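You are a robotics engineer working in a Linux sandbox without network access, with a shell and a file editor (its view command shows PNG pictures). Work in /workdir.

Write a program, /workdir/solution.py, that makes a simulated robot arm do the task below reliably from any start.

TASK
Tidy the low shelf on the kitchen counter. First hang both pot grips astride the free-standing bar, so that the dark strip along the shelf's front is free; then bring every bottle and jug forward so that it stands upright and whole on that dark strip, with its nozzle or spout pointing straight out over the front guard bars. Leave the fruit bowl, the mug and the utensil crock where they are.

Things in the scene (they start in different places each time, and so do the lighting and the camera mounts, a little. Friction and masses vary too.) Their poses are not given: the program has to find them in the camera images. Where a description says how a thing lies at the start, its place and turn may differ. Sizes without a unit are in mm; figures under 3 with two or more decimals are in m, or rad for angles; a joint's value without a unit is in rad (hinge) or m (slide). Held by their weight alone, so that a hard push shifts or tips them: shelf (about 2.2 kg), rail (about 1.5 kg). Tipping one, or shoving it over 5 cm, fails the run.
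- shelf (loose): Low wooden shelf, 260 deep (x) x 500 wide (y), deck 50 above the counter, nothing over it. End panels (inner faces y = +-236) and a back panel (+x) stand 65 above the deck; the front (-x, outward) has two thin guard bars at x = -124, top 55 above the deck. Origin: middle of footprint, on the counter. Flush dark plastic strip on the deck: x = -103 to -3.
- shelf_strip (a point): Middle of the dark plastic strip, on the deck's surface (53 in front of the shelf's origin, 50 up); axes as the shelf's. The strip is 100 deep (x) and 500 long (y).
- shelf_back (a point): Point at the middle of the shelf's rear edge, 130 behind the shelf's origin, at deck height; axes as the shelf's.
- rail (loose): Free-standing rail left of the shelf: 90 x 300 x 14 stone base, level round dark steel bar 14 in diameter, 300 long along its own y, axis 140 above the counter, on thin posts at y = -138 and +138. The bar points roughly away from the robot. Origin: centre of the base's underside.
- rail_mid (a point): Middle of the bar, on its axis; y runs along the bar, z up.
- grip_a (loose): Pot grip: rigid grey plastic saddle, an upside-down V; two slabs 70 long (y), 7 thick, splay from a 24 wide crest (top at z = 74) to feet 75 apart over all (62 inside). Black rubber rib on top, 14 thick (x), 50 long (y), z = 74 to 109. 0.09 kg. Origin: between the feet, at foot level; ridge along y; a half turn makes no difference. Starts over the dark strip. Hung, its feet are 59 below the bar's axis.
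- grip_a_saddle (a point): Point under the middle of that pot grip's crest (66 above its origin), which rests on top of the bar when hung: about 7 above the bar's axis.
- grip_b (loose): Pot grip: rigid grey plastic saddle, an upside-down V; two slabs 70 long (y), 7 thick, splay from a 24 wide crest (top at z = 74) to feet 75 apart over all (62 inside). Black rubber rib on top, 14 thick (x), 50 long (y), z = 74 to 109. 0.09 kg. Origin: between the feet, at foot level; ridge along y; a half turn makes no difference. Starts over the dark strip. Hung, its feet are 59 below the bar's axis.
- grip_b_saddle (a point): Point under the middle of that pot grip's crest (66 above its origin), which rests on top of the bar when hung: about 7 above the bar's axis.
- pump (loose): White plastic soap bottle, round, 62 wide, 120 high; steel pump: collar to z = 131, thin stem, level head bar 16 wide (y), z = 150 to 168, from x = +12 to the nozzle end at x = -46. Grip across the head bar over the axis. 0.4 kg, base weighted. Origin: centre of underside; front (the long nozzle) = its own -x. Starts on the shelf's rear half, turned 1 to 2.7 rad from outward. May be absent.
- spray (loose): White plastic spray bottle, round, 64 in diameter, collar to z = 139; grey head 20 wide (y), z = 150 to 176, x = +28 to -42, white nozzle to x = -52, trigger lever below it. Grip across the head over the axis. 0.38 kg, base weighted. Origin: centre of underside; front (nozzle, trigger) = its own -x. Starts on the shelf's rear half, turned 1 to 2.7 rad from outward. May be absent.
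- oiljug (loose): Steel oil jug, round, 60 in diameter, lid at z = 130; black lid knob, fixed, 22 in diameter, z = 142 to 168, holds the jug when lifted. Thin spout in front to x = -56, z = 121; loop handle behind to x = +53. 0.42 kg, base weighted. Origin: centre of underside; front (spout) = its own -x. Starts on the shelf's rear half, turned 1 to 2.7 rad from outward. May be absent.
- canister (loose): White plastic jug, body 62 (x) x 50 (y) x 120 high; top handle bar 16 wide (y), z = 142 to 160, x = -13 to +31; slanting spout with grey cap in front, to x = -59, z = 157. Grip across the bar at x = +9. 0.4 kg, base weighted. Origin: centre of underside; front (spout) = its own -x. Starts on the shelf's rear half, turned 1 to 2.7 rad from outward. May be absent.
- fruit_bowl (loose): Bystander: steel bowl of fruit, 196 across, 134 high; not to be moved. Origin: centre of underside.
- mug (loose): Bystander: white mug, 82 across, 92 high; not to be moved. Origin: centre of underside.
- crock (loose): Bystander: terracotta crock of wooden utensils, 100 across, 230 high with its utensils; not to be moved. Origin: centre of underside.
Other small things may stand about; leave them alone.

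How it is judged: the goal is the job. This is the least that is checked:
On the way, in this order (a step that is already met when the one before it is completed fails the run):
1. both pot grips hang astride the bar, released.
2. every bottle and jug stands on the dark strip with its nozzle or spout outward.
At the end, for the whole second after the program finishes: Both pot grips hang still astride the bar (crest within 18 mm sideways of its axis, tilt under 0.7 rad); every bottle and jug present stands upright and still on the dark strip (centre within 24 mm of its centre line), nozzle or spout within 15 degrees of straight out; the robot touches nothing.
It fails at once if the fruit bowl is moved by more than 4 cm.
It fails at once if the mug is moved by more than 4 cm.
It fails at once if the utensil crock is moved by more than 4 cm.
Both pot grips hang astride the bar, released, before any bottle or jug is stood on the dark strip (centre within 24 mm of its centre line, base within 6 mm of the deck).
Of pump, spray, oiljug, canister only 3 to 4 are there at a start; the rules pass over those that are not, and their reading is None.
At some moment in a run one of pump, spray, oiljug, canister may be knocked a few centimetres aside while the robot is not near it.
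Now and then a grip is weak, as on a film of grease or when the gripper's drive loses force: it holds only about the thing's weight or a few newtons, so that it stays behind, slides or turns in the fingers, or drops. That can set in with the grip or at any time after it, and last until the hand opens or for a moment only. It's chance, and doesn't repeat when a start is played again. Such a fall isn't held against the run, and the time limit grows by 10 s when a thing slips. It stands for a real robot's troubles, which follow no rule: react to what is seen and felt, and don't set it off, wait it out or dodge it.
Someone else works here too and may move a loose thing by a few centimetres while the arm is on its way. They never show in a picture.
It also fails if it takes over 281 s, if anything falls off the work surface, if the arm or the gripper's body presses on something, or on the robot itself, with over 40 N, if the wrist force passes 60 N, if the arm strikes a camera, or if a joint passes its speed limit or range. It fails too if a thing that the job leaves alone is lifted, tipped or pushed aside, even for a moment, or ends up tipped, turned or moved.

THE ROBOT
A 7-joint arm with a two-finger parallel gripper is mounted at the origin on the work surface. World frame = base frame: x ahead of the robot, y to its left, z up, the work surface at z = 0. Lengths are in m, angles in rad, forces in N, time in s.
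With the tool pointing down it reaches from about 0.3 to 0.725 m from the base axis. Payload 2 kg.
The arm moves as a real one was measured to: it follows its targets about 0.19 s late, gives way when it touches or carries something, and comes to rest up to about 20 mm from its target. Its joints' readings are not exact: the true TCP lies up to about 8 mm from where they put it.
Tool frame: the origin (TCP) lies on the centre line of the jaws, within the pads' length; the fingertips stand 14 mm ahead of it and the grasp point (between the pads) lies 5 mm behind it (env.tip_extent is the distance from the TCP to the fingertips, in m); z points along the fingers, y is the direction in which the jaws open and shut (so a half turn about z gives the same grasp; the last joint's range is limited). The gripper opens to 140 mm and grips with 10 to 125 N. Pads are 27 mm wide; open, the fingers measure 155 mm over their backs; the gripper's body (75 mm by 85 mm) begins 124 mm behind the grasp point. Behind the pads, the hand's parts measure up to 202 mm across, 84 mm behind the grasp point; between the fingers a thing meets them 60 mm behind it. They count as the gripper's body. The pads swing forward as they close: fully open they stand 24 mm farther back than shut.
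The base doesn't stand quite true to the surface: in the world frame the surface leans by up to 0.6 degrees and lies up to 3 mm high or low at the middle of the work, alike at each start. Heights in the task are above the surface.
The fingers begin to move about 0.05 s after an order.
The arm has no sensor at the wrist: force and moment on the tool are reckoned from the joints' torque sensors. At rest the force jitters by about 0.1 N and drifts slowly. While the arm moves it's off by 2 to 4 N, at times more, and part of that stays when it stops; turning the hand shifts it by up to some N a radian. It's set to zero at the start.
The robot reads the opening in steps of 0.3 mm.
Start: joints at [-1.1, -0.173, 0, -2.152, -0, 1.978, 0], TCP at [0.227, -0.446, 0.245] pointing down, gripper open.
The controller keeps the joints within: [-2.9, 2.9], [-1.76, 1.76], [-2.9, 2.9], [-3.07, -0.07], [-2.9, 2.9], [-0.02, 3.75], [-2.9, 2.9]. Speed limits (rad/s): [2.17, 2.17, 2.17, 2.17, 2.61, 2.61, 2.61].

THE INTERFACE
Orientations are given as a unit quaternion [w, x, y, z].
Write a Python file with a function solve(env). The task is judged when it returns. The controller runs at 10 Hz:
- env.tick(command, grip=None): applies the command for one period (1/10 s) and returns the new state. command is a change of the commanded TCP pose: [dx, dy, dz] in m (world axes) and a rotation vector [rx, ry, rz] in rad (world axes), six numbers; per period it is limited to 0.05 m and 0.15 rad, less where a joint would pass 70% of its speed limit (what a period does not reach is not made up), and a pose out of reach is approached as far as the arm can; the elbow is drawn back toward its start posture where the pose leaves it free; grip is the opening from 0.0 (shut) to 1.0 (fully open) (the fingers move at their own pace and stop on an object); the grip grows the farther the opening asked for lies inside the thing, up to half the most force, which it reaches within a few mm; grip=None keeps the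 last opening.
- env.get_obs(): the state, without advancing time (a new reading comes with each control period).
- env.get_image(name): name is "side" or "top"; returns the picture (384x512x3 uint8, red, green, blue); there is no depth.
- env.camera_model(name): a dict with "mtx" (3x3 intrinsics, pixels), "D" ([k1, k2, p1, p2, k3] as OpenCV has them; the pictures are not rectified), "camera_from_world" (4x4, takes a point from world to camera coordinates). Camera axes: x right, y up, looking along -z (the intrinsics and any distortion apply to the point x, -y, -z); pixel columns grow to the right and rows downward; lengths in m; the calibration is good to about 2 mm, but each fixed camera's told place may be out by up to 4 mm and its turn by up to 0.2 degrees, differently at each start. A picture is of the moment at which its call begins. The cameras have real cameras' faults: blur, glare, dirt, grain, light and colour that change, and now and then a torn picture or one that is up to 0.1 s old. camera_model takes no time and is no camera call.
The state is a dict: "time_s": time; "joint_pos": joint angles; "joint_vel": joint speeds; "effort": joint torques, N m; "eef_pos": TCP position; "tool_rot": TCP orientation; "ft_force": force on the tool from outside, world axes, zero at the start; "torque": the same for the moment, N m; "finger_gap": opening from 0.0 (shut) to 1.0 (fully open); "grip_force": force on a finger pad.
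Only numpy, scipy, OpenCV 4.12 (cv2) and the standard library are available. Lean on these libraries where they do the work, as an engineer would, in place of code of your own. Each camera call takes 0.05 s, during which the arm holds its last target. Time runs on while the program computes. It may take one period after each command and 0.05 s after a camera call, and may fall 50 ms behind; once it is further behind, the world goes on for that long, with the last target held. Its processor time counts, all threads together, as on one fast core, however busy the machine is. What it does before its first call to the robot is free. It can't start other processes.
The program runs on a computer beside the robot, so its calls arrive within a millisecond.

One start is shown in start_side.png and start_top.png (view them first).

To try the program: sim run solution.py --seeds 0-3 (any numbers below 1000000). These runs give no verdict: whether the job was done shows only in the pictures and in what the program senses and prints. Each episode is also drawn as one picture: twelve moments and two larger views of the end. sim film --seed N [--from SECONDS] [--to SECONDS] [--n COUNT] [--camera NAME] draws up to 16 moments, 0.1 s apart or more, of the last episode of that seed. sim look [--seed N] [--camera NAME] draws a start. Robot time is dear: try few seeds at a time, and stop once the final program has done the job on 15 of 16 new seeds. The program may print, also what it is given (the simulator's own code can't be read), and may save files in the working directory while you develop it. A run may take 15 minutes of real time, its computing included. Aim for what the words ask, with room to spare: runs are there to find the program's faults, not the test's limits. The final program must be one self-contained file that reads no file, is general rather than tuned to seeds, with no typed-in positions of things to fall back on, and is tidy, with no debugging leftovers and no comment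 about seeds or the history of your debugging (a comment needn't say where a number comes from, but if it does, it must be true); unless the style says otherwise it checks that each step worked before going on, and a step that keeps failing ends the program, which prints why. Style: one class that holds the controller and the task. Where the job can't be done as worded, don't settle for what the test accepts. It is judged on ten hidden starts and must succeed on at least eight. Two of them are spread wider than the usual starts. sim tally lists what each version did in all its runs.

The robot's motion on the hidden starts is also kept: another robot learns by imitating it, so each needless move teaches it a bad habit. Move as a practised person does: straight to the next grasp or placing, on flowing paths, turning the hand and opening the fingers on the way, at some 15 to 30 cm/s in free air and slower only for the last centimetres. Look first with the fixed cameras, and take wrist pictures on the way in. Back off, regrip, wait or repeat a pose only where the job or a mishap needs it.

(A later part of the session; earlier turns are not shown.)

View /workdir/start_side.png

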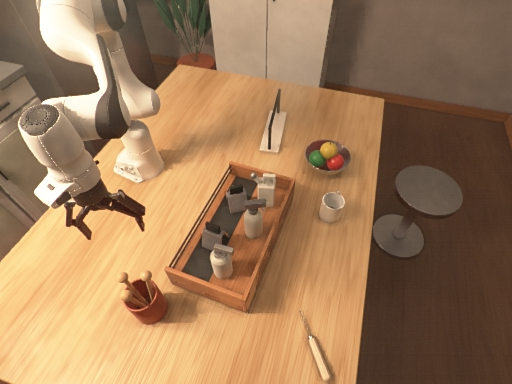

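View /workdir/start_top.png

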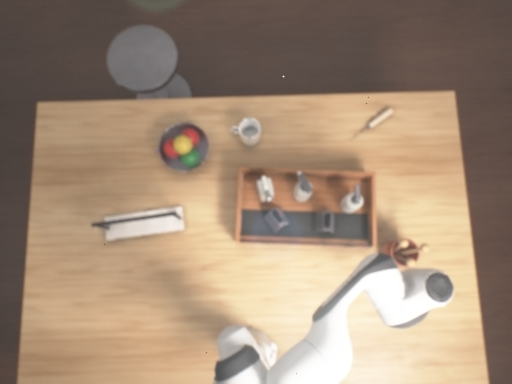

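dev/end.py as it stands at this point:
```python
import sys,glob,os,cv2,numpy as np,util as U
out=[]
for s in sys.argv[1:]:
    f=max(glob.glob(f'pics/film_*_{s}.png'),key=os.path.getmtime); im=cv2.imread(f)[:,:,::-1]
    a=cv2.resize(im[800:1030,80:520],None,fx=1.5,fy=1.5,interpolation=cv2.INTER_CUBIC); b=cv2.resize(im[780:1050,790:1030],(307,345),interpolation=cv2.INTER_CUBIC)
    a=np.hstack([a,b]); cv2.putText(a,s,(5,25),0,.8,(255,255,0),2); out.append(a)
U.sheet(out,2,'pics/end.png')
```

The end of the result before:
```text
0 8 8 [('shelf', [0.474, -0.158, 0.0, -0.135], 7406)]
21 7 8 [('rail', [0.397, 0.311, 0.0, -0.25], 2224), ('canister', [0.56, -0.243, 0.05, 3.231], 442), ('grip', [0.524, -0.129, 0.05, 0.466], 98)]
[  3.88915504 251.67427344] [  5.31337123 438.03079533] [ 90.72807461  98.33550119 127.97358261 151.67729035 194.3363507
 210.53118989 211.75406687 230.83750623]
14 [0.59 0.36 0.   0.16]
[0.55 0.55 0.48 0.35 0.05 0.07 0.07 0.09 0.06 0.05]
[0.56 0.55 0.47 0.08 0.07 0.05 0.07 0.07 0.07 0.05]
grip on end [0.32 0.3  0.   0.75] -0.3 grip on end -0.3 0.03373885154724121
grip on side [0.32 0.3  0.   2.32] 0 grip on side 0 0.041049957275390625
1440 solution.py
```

```bash
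cd /workdir && sim run solution.py --seeds 100-107
```

```text
seed 100: ran (51.66 s, 4.66 s of it while the program computed)
  peaks (forces smoothed over 0.04 s; joint_speed as a share of its limit): {'wrist_N': 7.05, 'joint_speed': 0.51}; upsets: ['canister knocked at 8.1 s']
  printed:
    done: the pot grips hang on the bar and the bottles stand on the strip
seed 101: ran (51.93 s, 4.33 s of it while the program computed)
  peaks (forces smoothed over 0.04 s; joint_speed as a share of its limit): {'wrist_N': 6.87, 'joint_speed': 0.52}; upsets: ['pump knocked at 32.0 s']
  printed:
    done: the pot grips hang on the bar and the bottles stand on the strip
seed 102: ran (43.35 s, 3.8 s of it while the program computed)
  peaks (forces smoothed over 0.04 s; joint_speed as a share of its limit): {'wrist_N': 8.05, 'joint_speed': 0.51}; upsets: ['spray knocked at 10.8 s', 'rail was moved 26 mm at 11.2 s']
  printed:
    done: the pot grips hang on the bar and the bottles stand on the strip
seed 103: ran (49.62 s, 4.22 s of it while the program computed)
  peaks (forces smoothed over 0.04 s; joint_speed as a share of its limit): {'wrist_N': 10.79, 'joint_speed': 0.5}; upsets: ['rail was moved 18 mm at 12.0 s', 'oiljug knocked at 26.9 s']
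  printed:
    done: the pot grips hang on the bar and the bottles stand on the strip
seed 104: ran (47.48 s, 5.08 s of it while the program computed)
  peaks (forces smoothed over 0.04 s; joint_speed as a share of its limit): {'wrist_N': 9.51, 'joint_speed': 0.62}; upsets: ['pump knocked at 29.1 s']
  printed:
    done: the pot grips hang on the bar and the bottles stand on the strip
seed 105: ran (43.03 s, 3.88 s of it while the program computed)
  peaks (forces smoothed over 0.04 s; joint_speed as a share of its limit): {'wrist_N': 11.84, 'joint_speed': 0.6}; upsets: ['spray knocked at 29.1 s']
  printed:
    done: the pot grips hang on the bar and the bottles stand on the strip
seed 106: ran (43.58 s, 4.93 s of it while the program computed)
  peaks (forces smoothed over 0.04 s; joint_speed as a share of its limit): {'wrist_N': 14.15, 'joint_speed': 0.61}
  printed:
    done: the pot grips hang on the bar and the bottles stand on the strip
seed 107: ran (45.33 s, 3.68 s of it while the program computed)
  peaks (forces smoothed over 0.04 s; joint_speed as a share of its limit): {'wrist_N': 6.09, 'joint_speed': 0.52}
  printed:
    the grip slipped out of the fingers
    done: the pot grips hang on the bar and the bottles stand on the strip
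seed 100 drawn, picture: /workdir/pics/film_118_100.png
seed 101 drawn, picture: /workdir/pics/film_118_101.png
seed 102 drawn, picture: /workdir/pics/film_118_102.png
seed 103 drawn, picture: /workdir/pics/film_118_103.png
seed 104 drawn, picture: /workdir/pics/film_118_104.png
seed 105 drawn, picture: /workdir/pics/film_118_105.png
seed 106 drawn, picture: /workdir/pics/film_118_106.png
seed 107 drawn, picture: /workdir/pics/film_118_107.png
8 run
```

View /workdir/pics/film_118_107.png

```bash
cd /workdir && python3 -c "import cv2;print(cv2.imread('pics/film_118_107.png').shape)"
```

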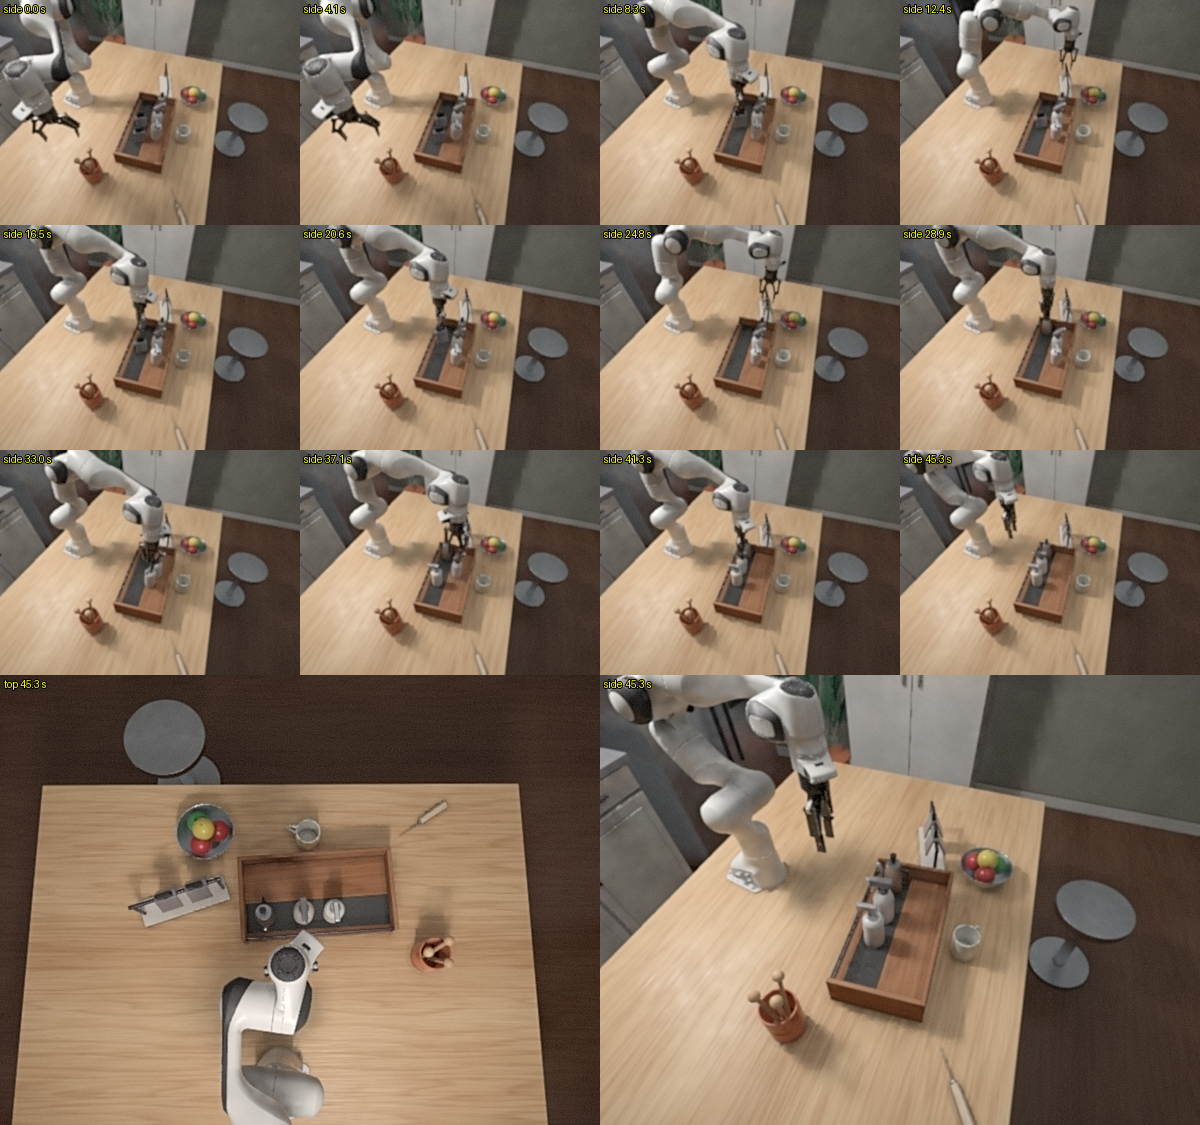

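```text
(1125, 1200, 3)
```

```bash
cd /workdir && cat > dev/ends.py <<'EOF'
import sys,glob,cv2,numpy as np
T=[]
for s in sys.argv[1:]:
    im=cv2.imread(sorted(glob.glob(f'pics/film_*_{s}.png'))[-1])
    t=np.hstack([im[785:995,90:470],im[785:1055,790:1010][:210+60]][0:1]+[cv2.resize(im[785:1055,790:1010],(171,210),interpolation=cv2.INTER_AREA)])
    t=cv2.resize(t,None,fx=1.75,fy=1.75,interpolation=cv2.INTER_CUBIC);cv2.putText(t,s,(5,25),0,.8,(0,255,255),2);T.append(t)
cv2.imwrite('pics/end.png',np.vstack([np.hstack(T[i:i+2]) for i in range(0,len(T),2)]))
EOF
python3 dev/ends.py $(seq 100 107)
```

View /workdir/pics/end.png

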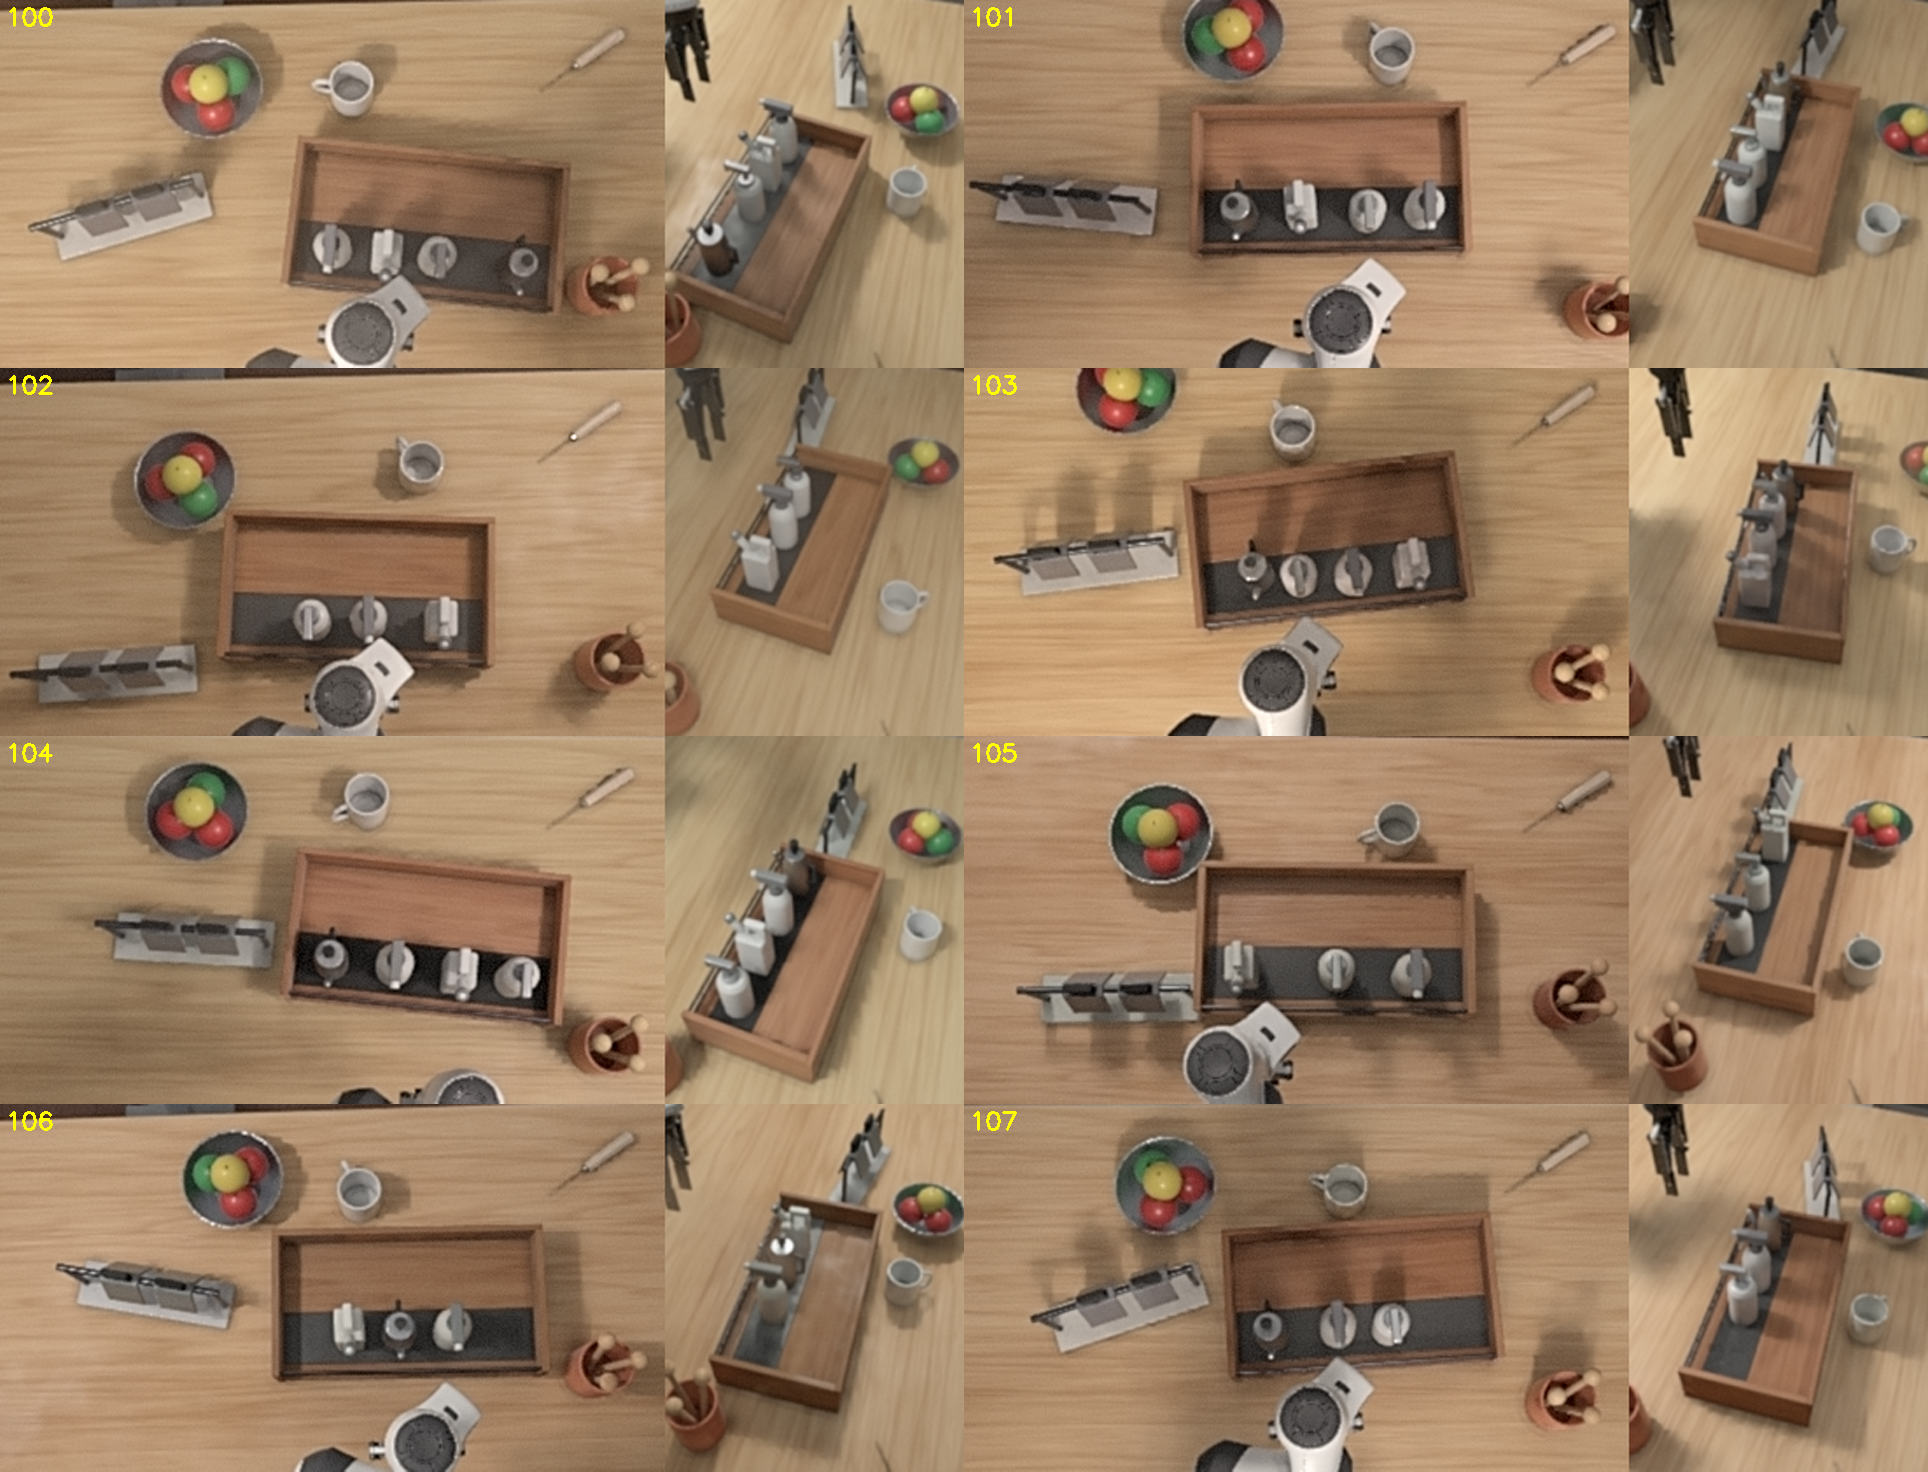

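```bash
cd /workdir && sim run solution.py --seeds 108-115 | grep -v drawn && python3 dev/ends.py $(seq 108 115)
```

View /workdir/pics/end.png

```text
seed 108: ran (48.95 s, 5.85 s of it while the program computed)
  peaks (forces smoothed over 0.04 s; joint_speed as a share of its limit): {'wrist_N': 24.65, 'joint_speed': 0.5}; upsets: ['rail was moved 27 mm at 12.3 s']
  printed:
    done: the pot grips hang on the bar and the bottles stand on the strip
seed 109: ran (45.99 s, 5.84 s of it while the program computed)
  peaks (forces smoothed over 0.04 s; joint_speed as a share of its limit): {'wrist_N': 6.95, 'joint_speed': 0.49}
  printed:
    done: the pot grips hang on the bar and the bottles stand on the strip
seed 110: ran (45.93 s, 5.23 s of it while the program computed)
  peaks (forces smoothed over 0.04 s; joint_speed as a share of its limit): {'wrist_N': 7.82, 'joint_speed': 0.5}
  printed:
    done: the pot grips hang on the bar and the bottles stand on the strip
seed 111: ran (40.62 s, 3.72 s of it while the program computed)
  peaks (forces smoothed over 0.04 s; joint_speed as a share of its limit): {'wrist_N': 6.87, 'joint_speed': 0.59}; upsets: ['pump knocked at 12.8 s']
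  printed:
    done: the pot grips hang on the bar and the bottles stand on the strip
seed 112: ran (48.58 s, 4.23 s of it while the program computed)
  peaks (forces smoothed over 0.04 s; joint_speed as a share of its limit): {'wrist_N': 5.76, 'joint_speed': 0.5}
  printed:
    the grip slipped out of the fingers
    the grip slipped out of the fingers
    done: the pot grips hang on the bar and the bottles stand on the strip
seed 113: ran (40.46 s, 3.66 s of it while the program computed)
  peaks (forces smoothed over 0.04 s; joint_speed as a share of its limit): {'wrist_N': 5.66, 'joint_speed': 0.54}
  printed:
    done: the pot grips hang on the bar and the bottles stand on the strip
seed 114: ran (50.97 s, 5.92 s of it while the program computed)
  peaks (forces smoothed over 0.04 s; joint_speed as a share of its limit): {'wrist_N': 6.33, 'joint_speed': 0.57}; upsets: ['pump knocked at 9.6 s']
  printed:
    done: the pot grips hang on the bar and the bottles stand on the strip
seed 115: ran (51.7 s, 4.2 s of it while the program computed)
  peaks (forces smoothed over 0.04 s; joint_speed as a share of its limit): {'wrist_N': 5.37, 'joint_speed': 0.49}; upsets: ['pump knocked at 34.2 s']
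  printed:
    the grip slipped out of the fingers
    done: the pot grips hang on the bar and the bottles stand on the strip
8 run
```

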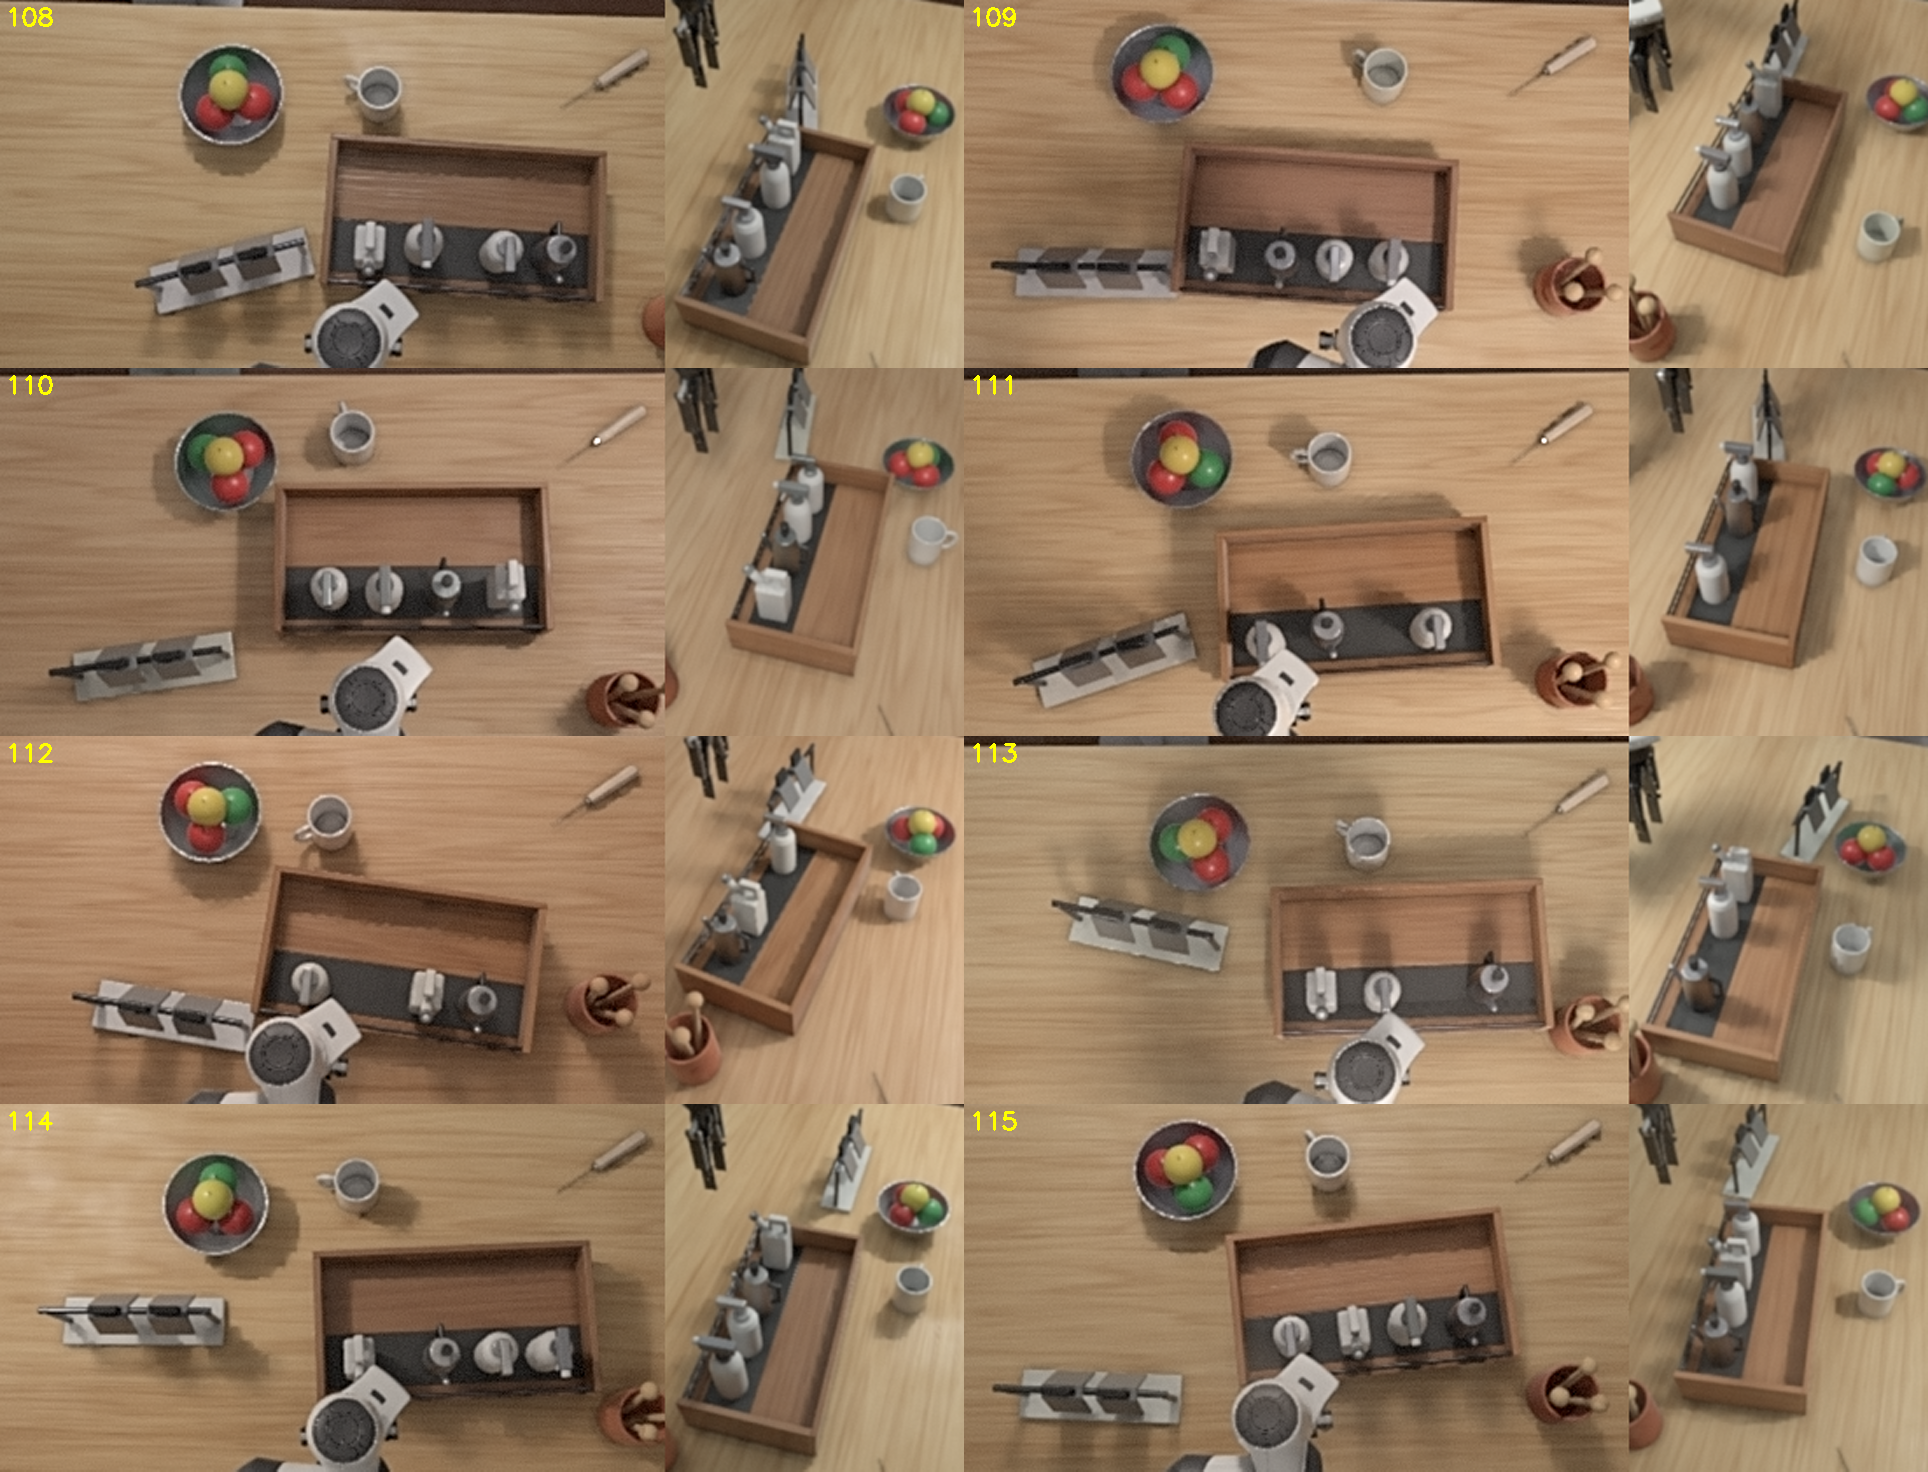

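```bash
cd /workdir && sim film --seed 107 --from 14.6 --to 17.6 --n 16 --camera side; sim film --seed 108 --from 12 --to 15 --n 16 --camera side; sim film --seed 112 --from 6 --to 27 --n 16 --camera side; sim tally | tail -4
```

```text
picture: /workdir/pics/part_1_107.png
picture: /workdir/pics/part_2_108.png
picture: /workdir/pics/part_3_112.png
version 7, dev/run.py: 7 runs, on seeds 9,18-23; peak wrist force 11 N, highest fall 1 mm, largest shift of a thing to be left alone 0 mm
version 8, dev/drop.py: 8 runs, on seeds 14-17; peak wrist force 27 N, highest fall 173 mm, largest shift of a thing to be left alone 0 mm
version 9, dev/drop.py: 4 runs, on seeds 14-17; peak wrist force 25 N, highest fall 113 mm, largest shift of a thing to be left alone 0 mm
version 10, solution.py as it stands: 16 runs, on seeds 100-115; peak wrist force 25 N, highest fall 1 mm, largest shift of a thing to be left alone 0 mm
```

View /workdir/pics/part_1_107.png

View /workdir/pics/part_2_108.png

View /workdir/pics/part_3_112.png

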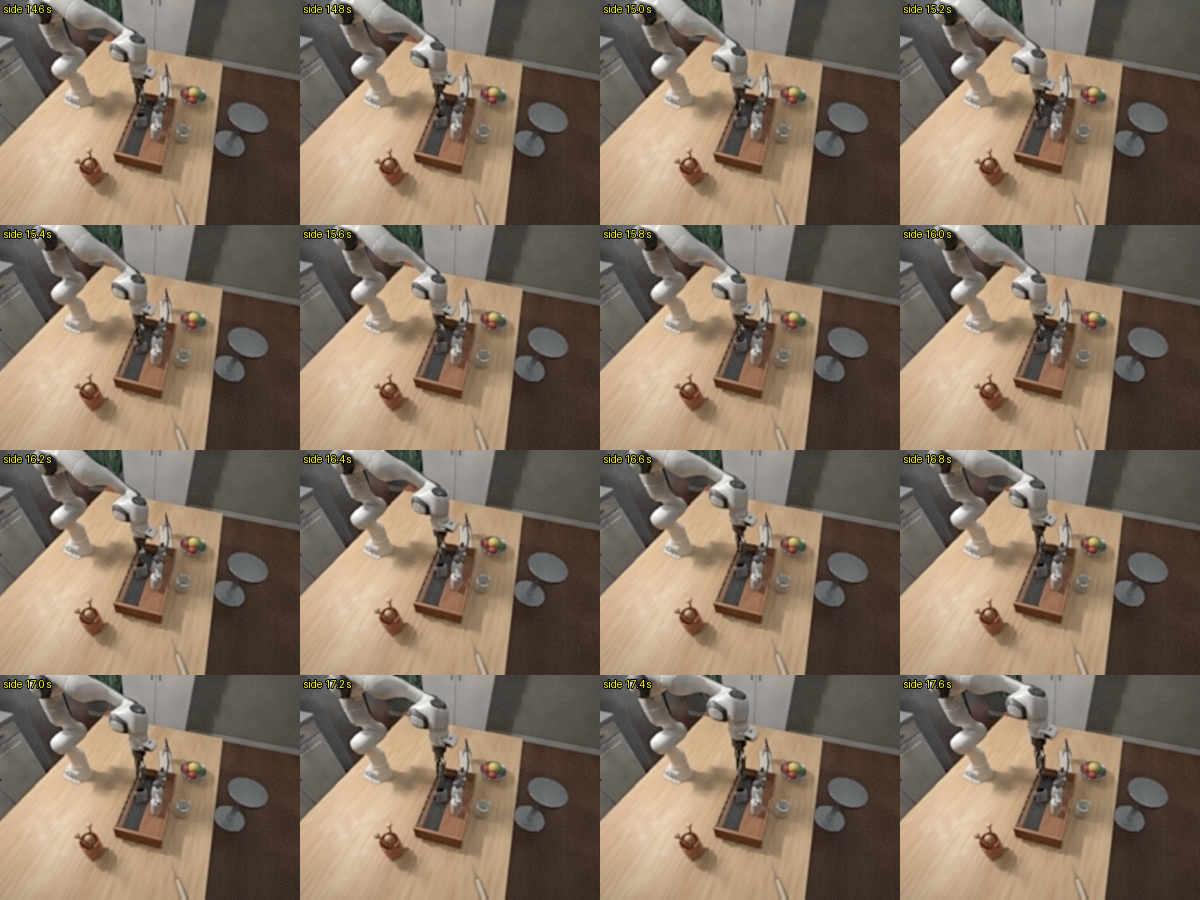

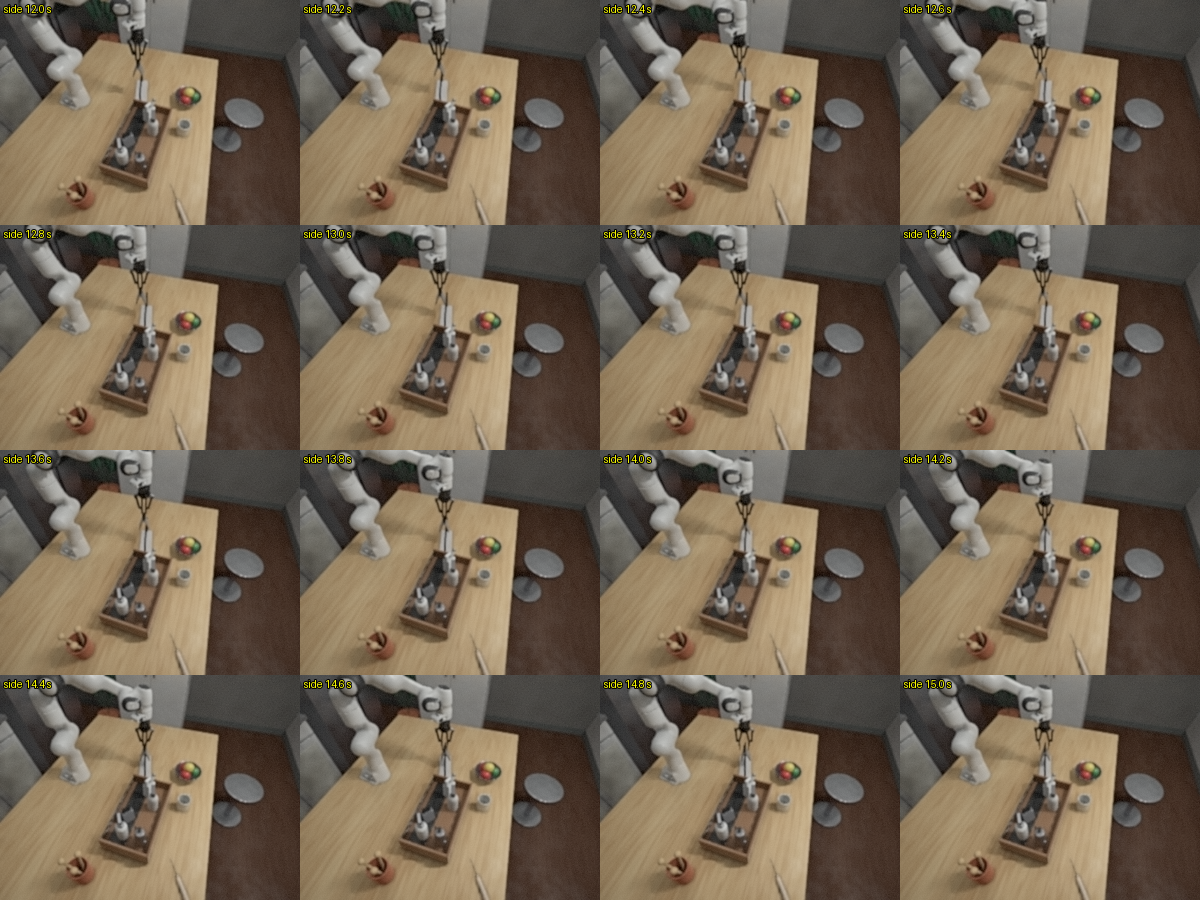

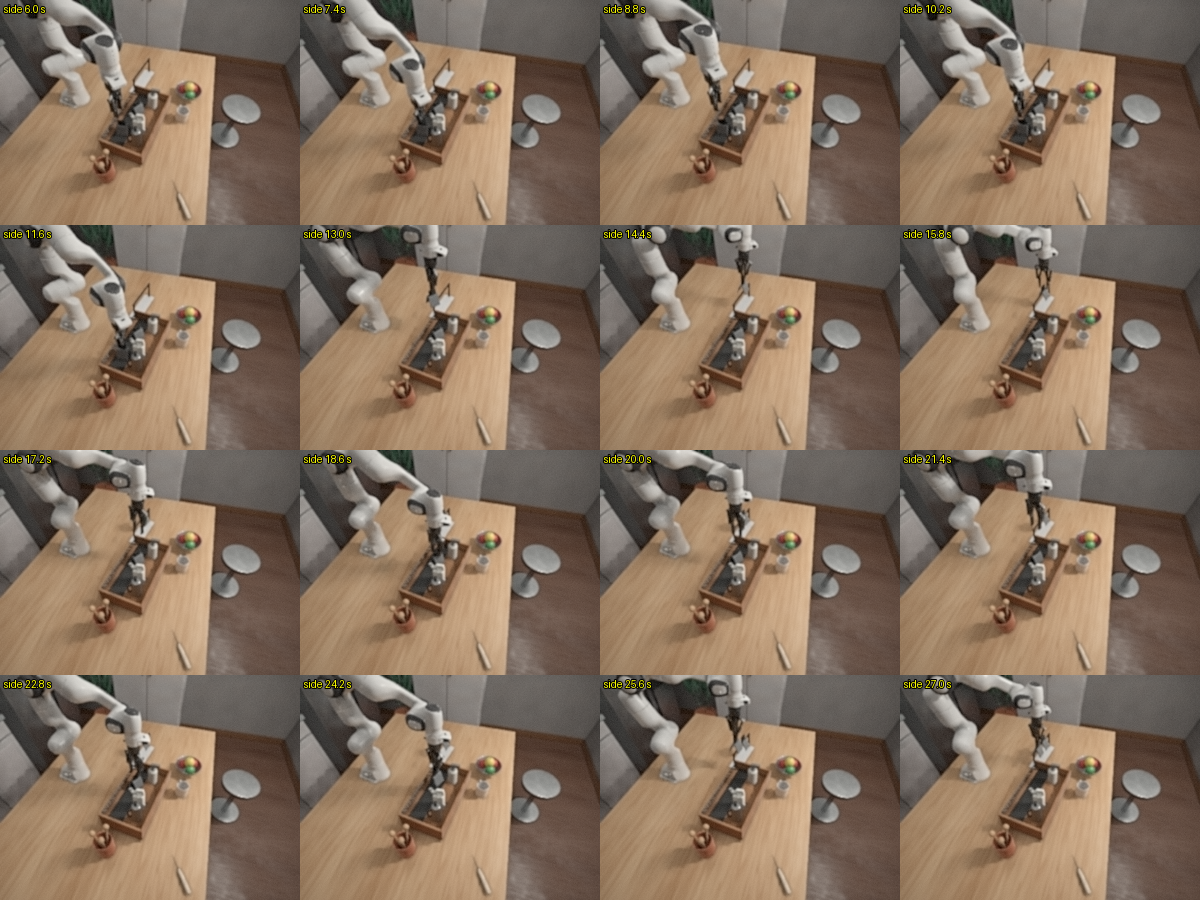

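```bash
cd /workdir && python3 - <<'EOF'
import pickle,numpy as np,solution as S
r=[]
for s in range(72):
    T=pickle.load(open(f'data/g{s}.pkl','rb'))[1]
    r.append(min(S.to_local(T[0].pose,t.pose[:3])[0] for t in T if t.kind in S.BOTTLES))
r=np.array(r); print((r<-.029).sum(),np.sort(r)[:16].round(3))
EOF
grep -niE "seed|debug|todo|open\(|pickle|imwrite" solution.py; grep -c "^class " solution.py; grep -n "print(" solution.py; sim tally | tail -1
```

```text
7 [-0.053 -0.047 -0.042 -0.038 -0.037 -0.036 -0.032 -0.026 -0.021 -0.021
 -0.02  -0.019 -0.005 -0.005 -0.004 -0.003]
1
1339:                print(f"bumped into something on the way down to the {thing.kind}")
1383:                    print(f"the {thing.kind} caught on something on the way down")
1410:            print(f"no firm hold on the {thing.kind}")
1418:            print(f"the {thing.kind} slipped out of the fingers")
1438:        print(f"stopped: {reason}")
1440:        print("done: the pot grips hang on the bar and the bottles stand on the strip")
version 10, solution.py as it stands: 16 runs, on seeds 100-115; peak wrist force 25 N, highest fall 1 mm, largest shift of a thing to be left alone 0 mm
```

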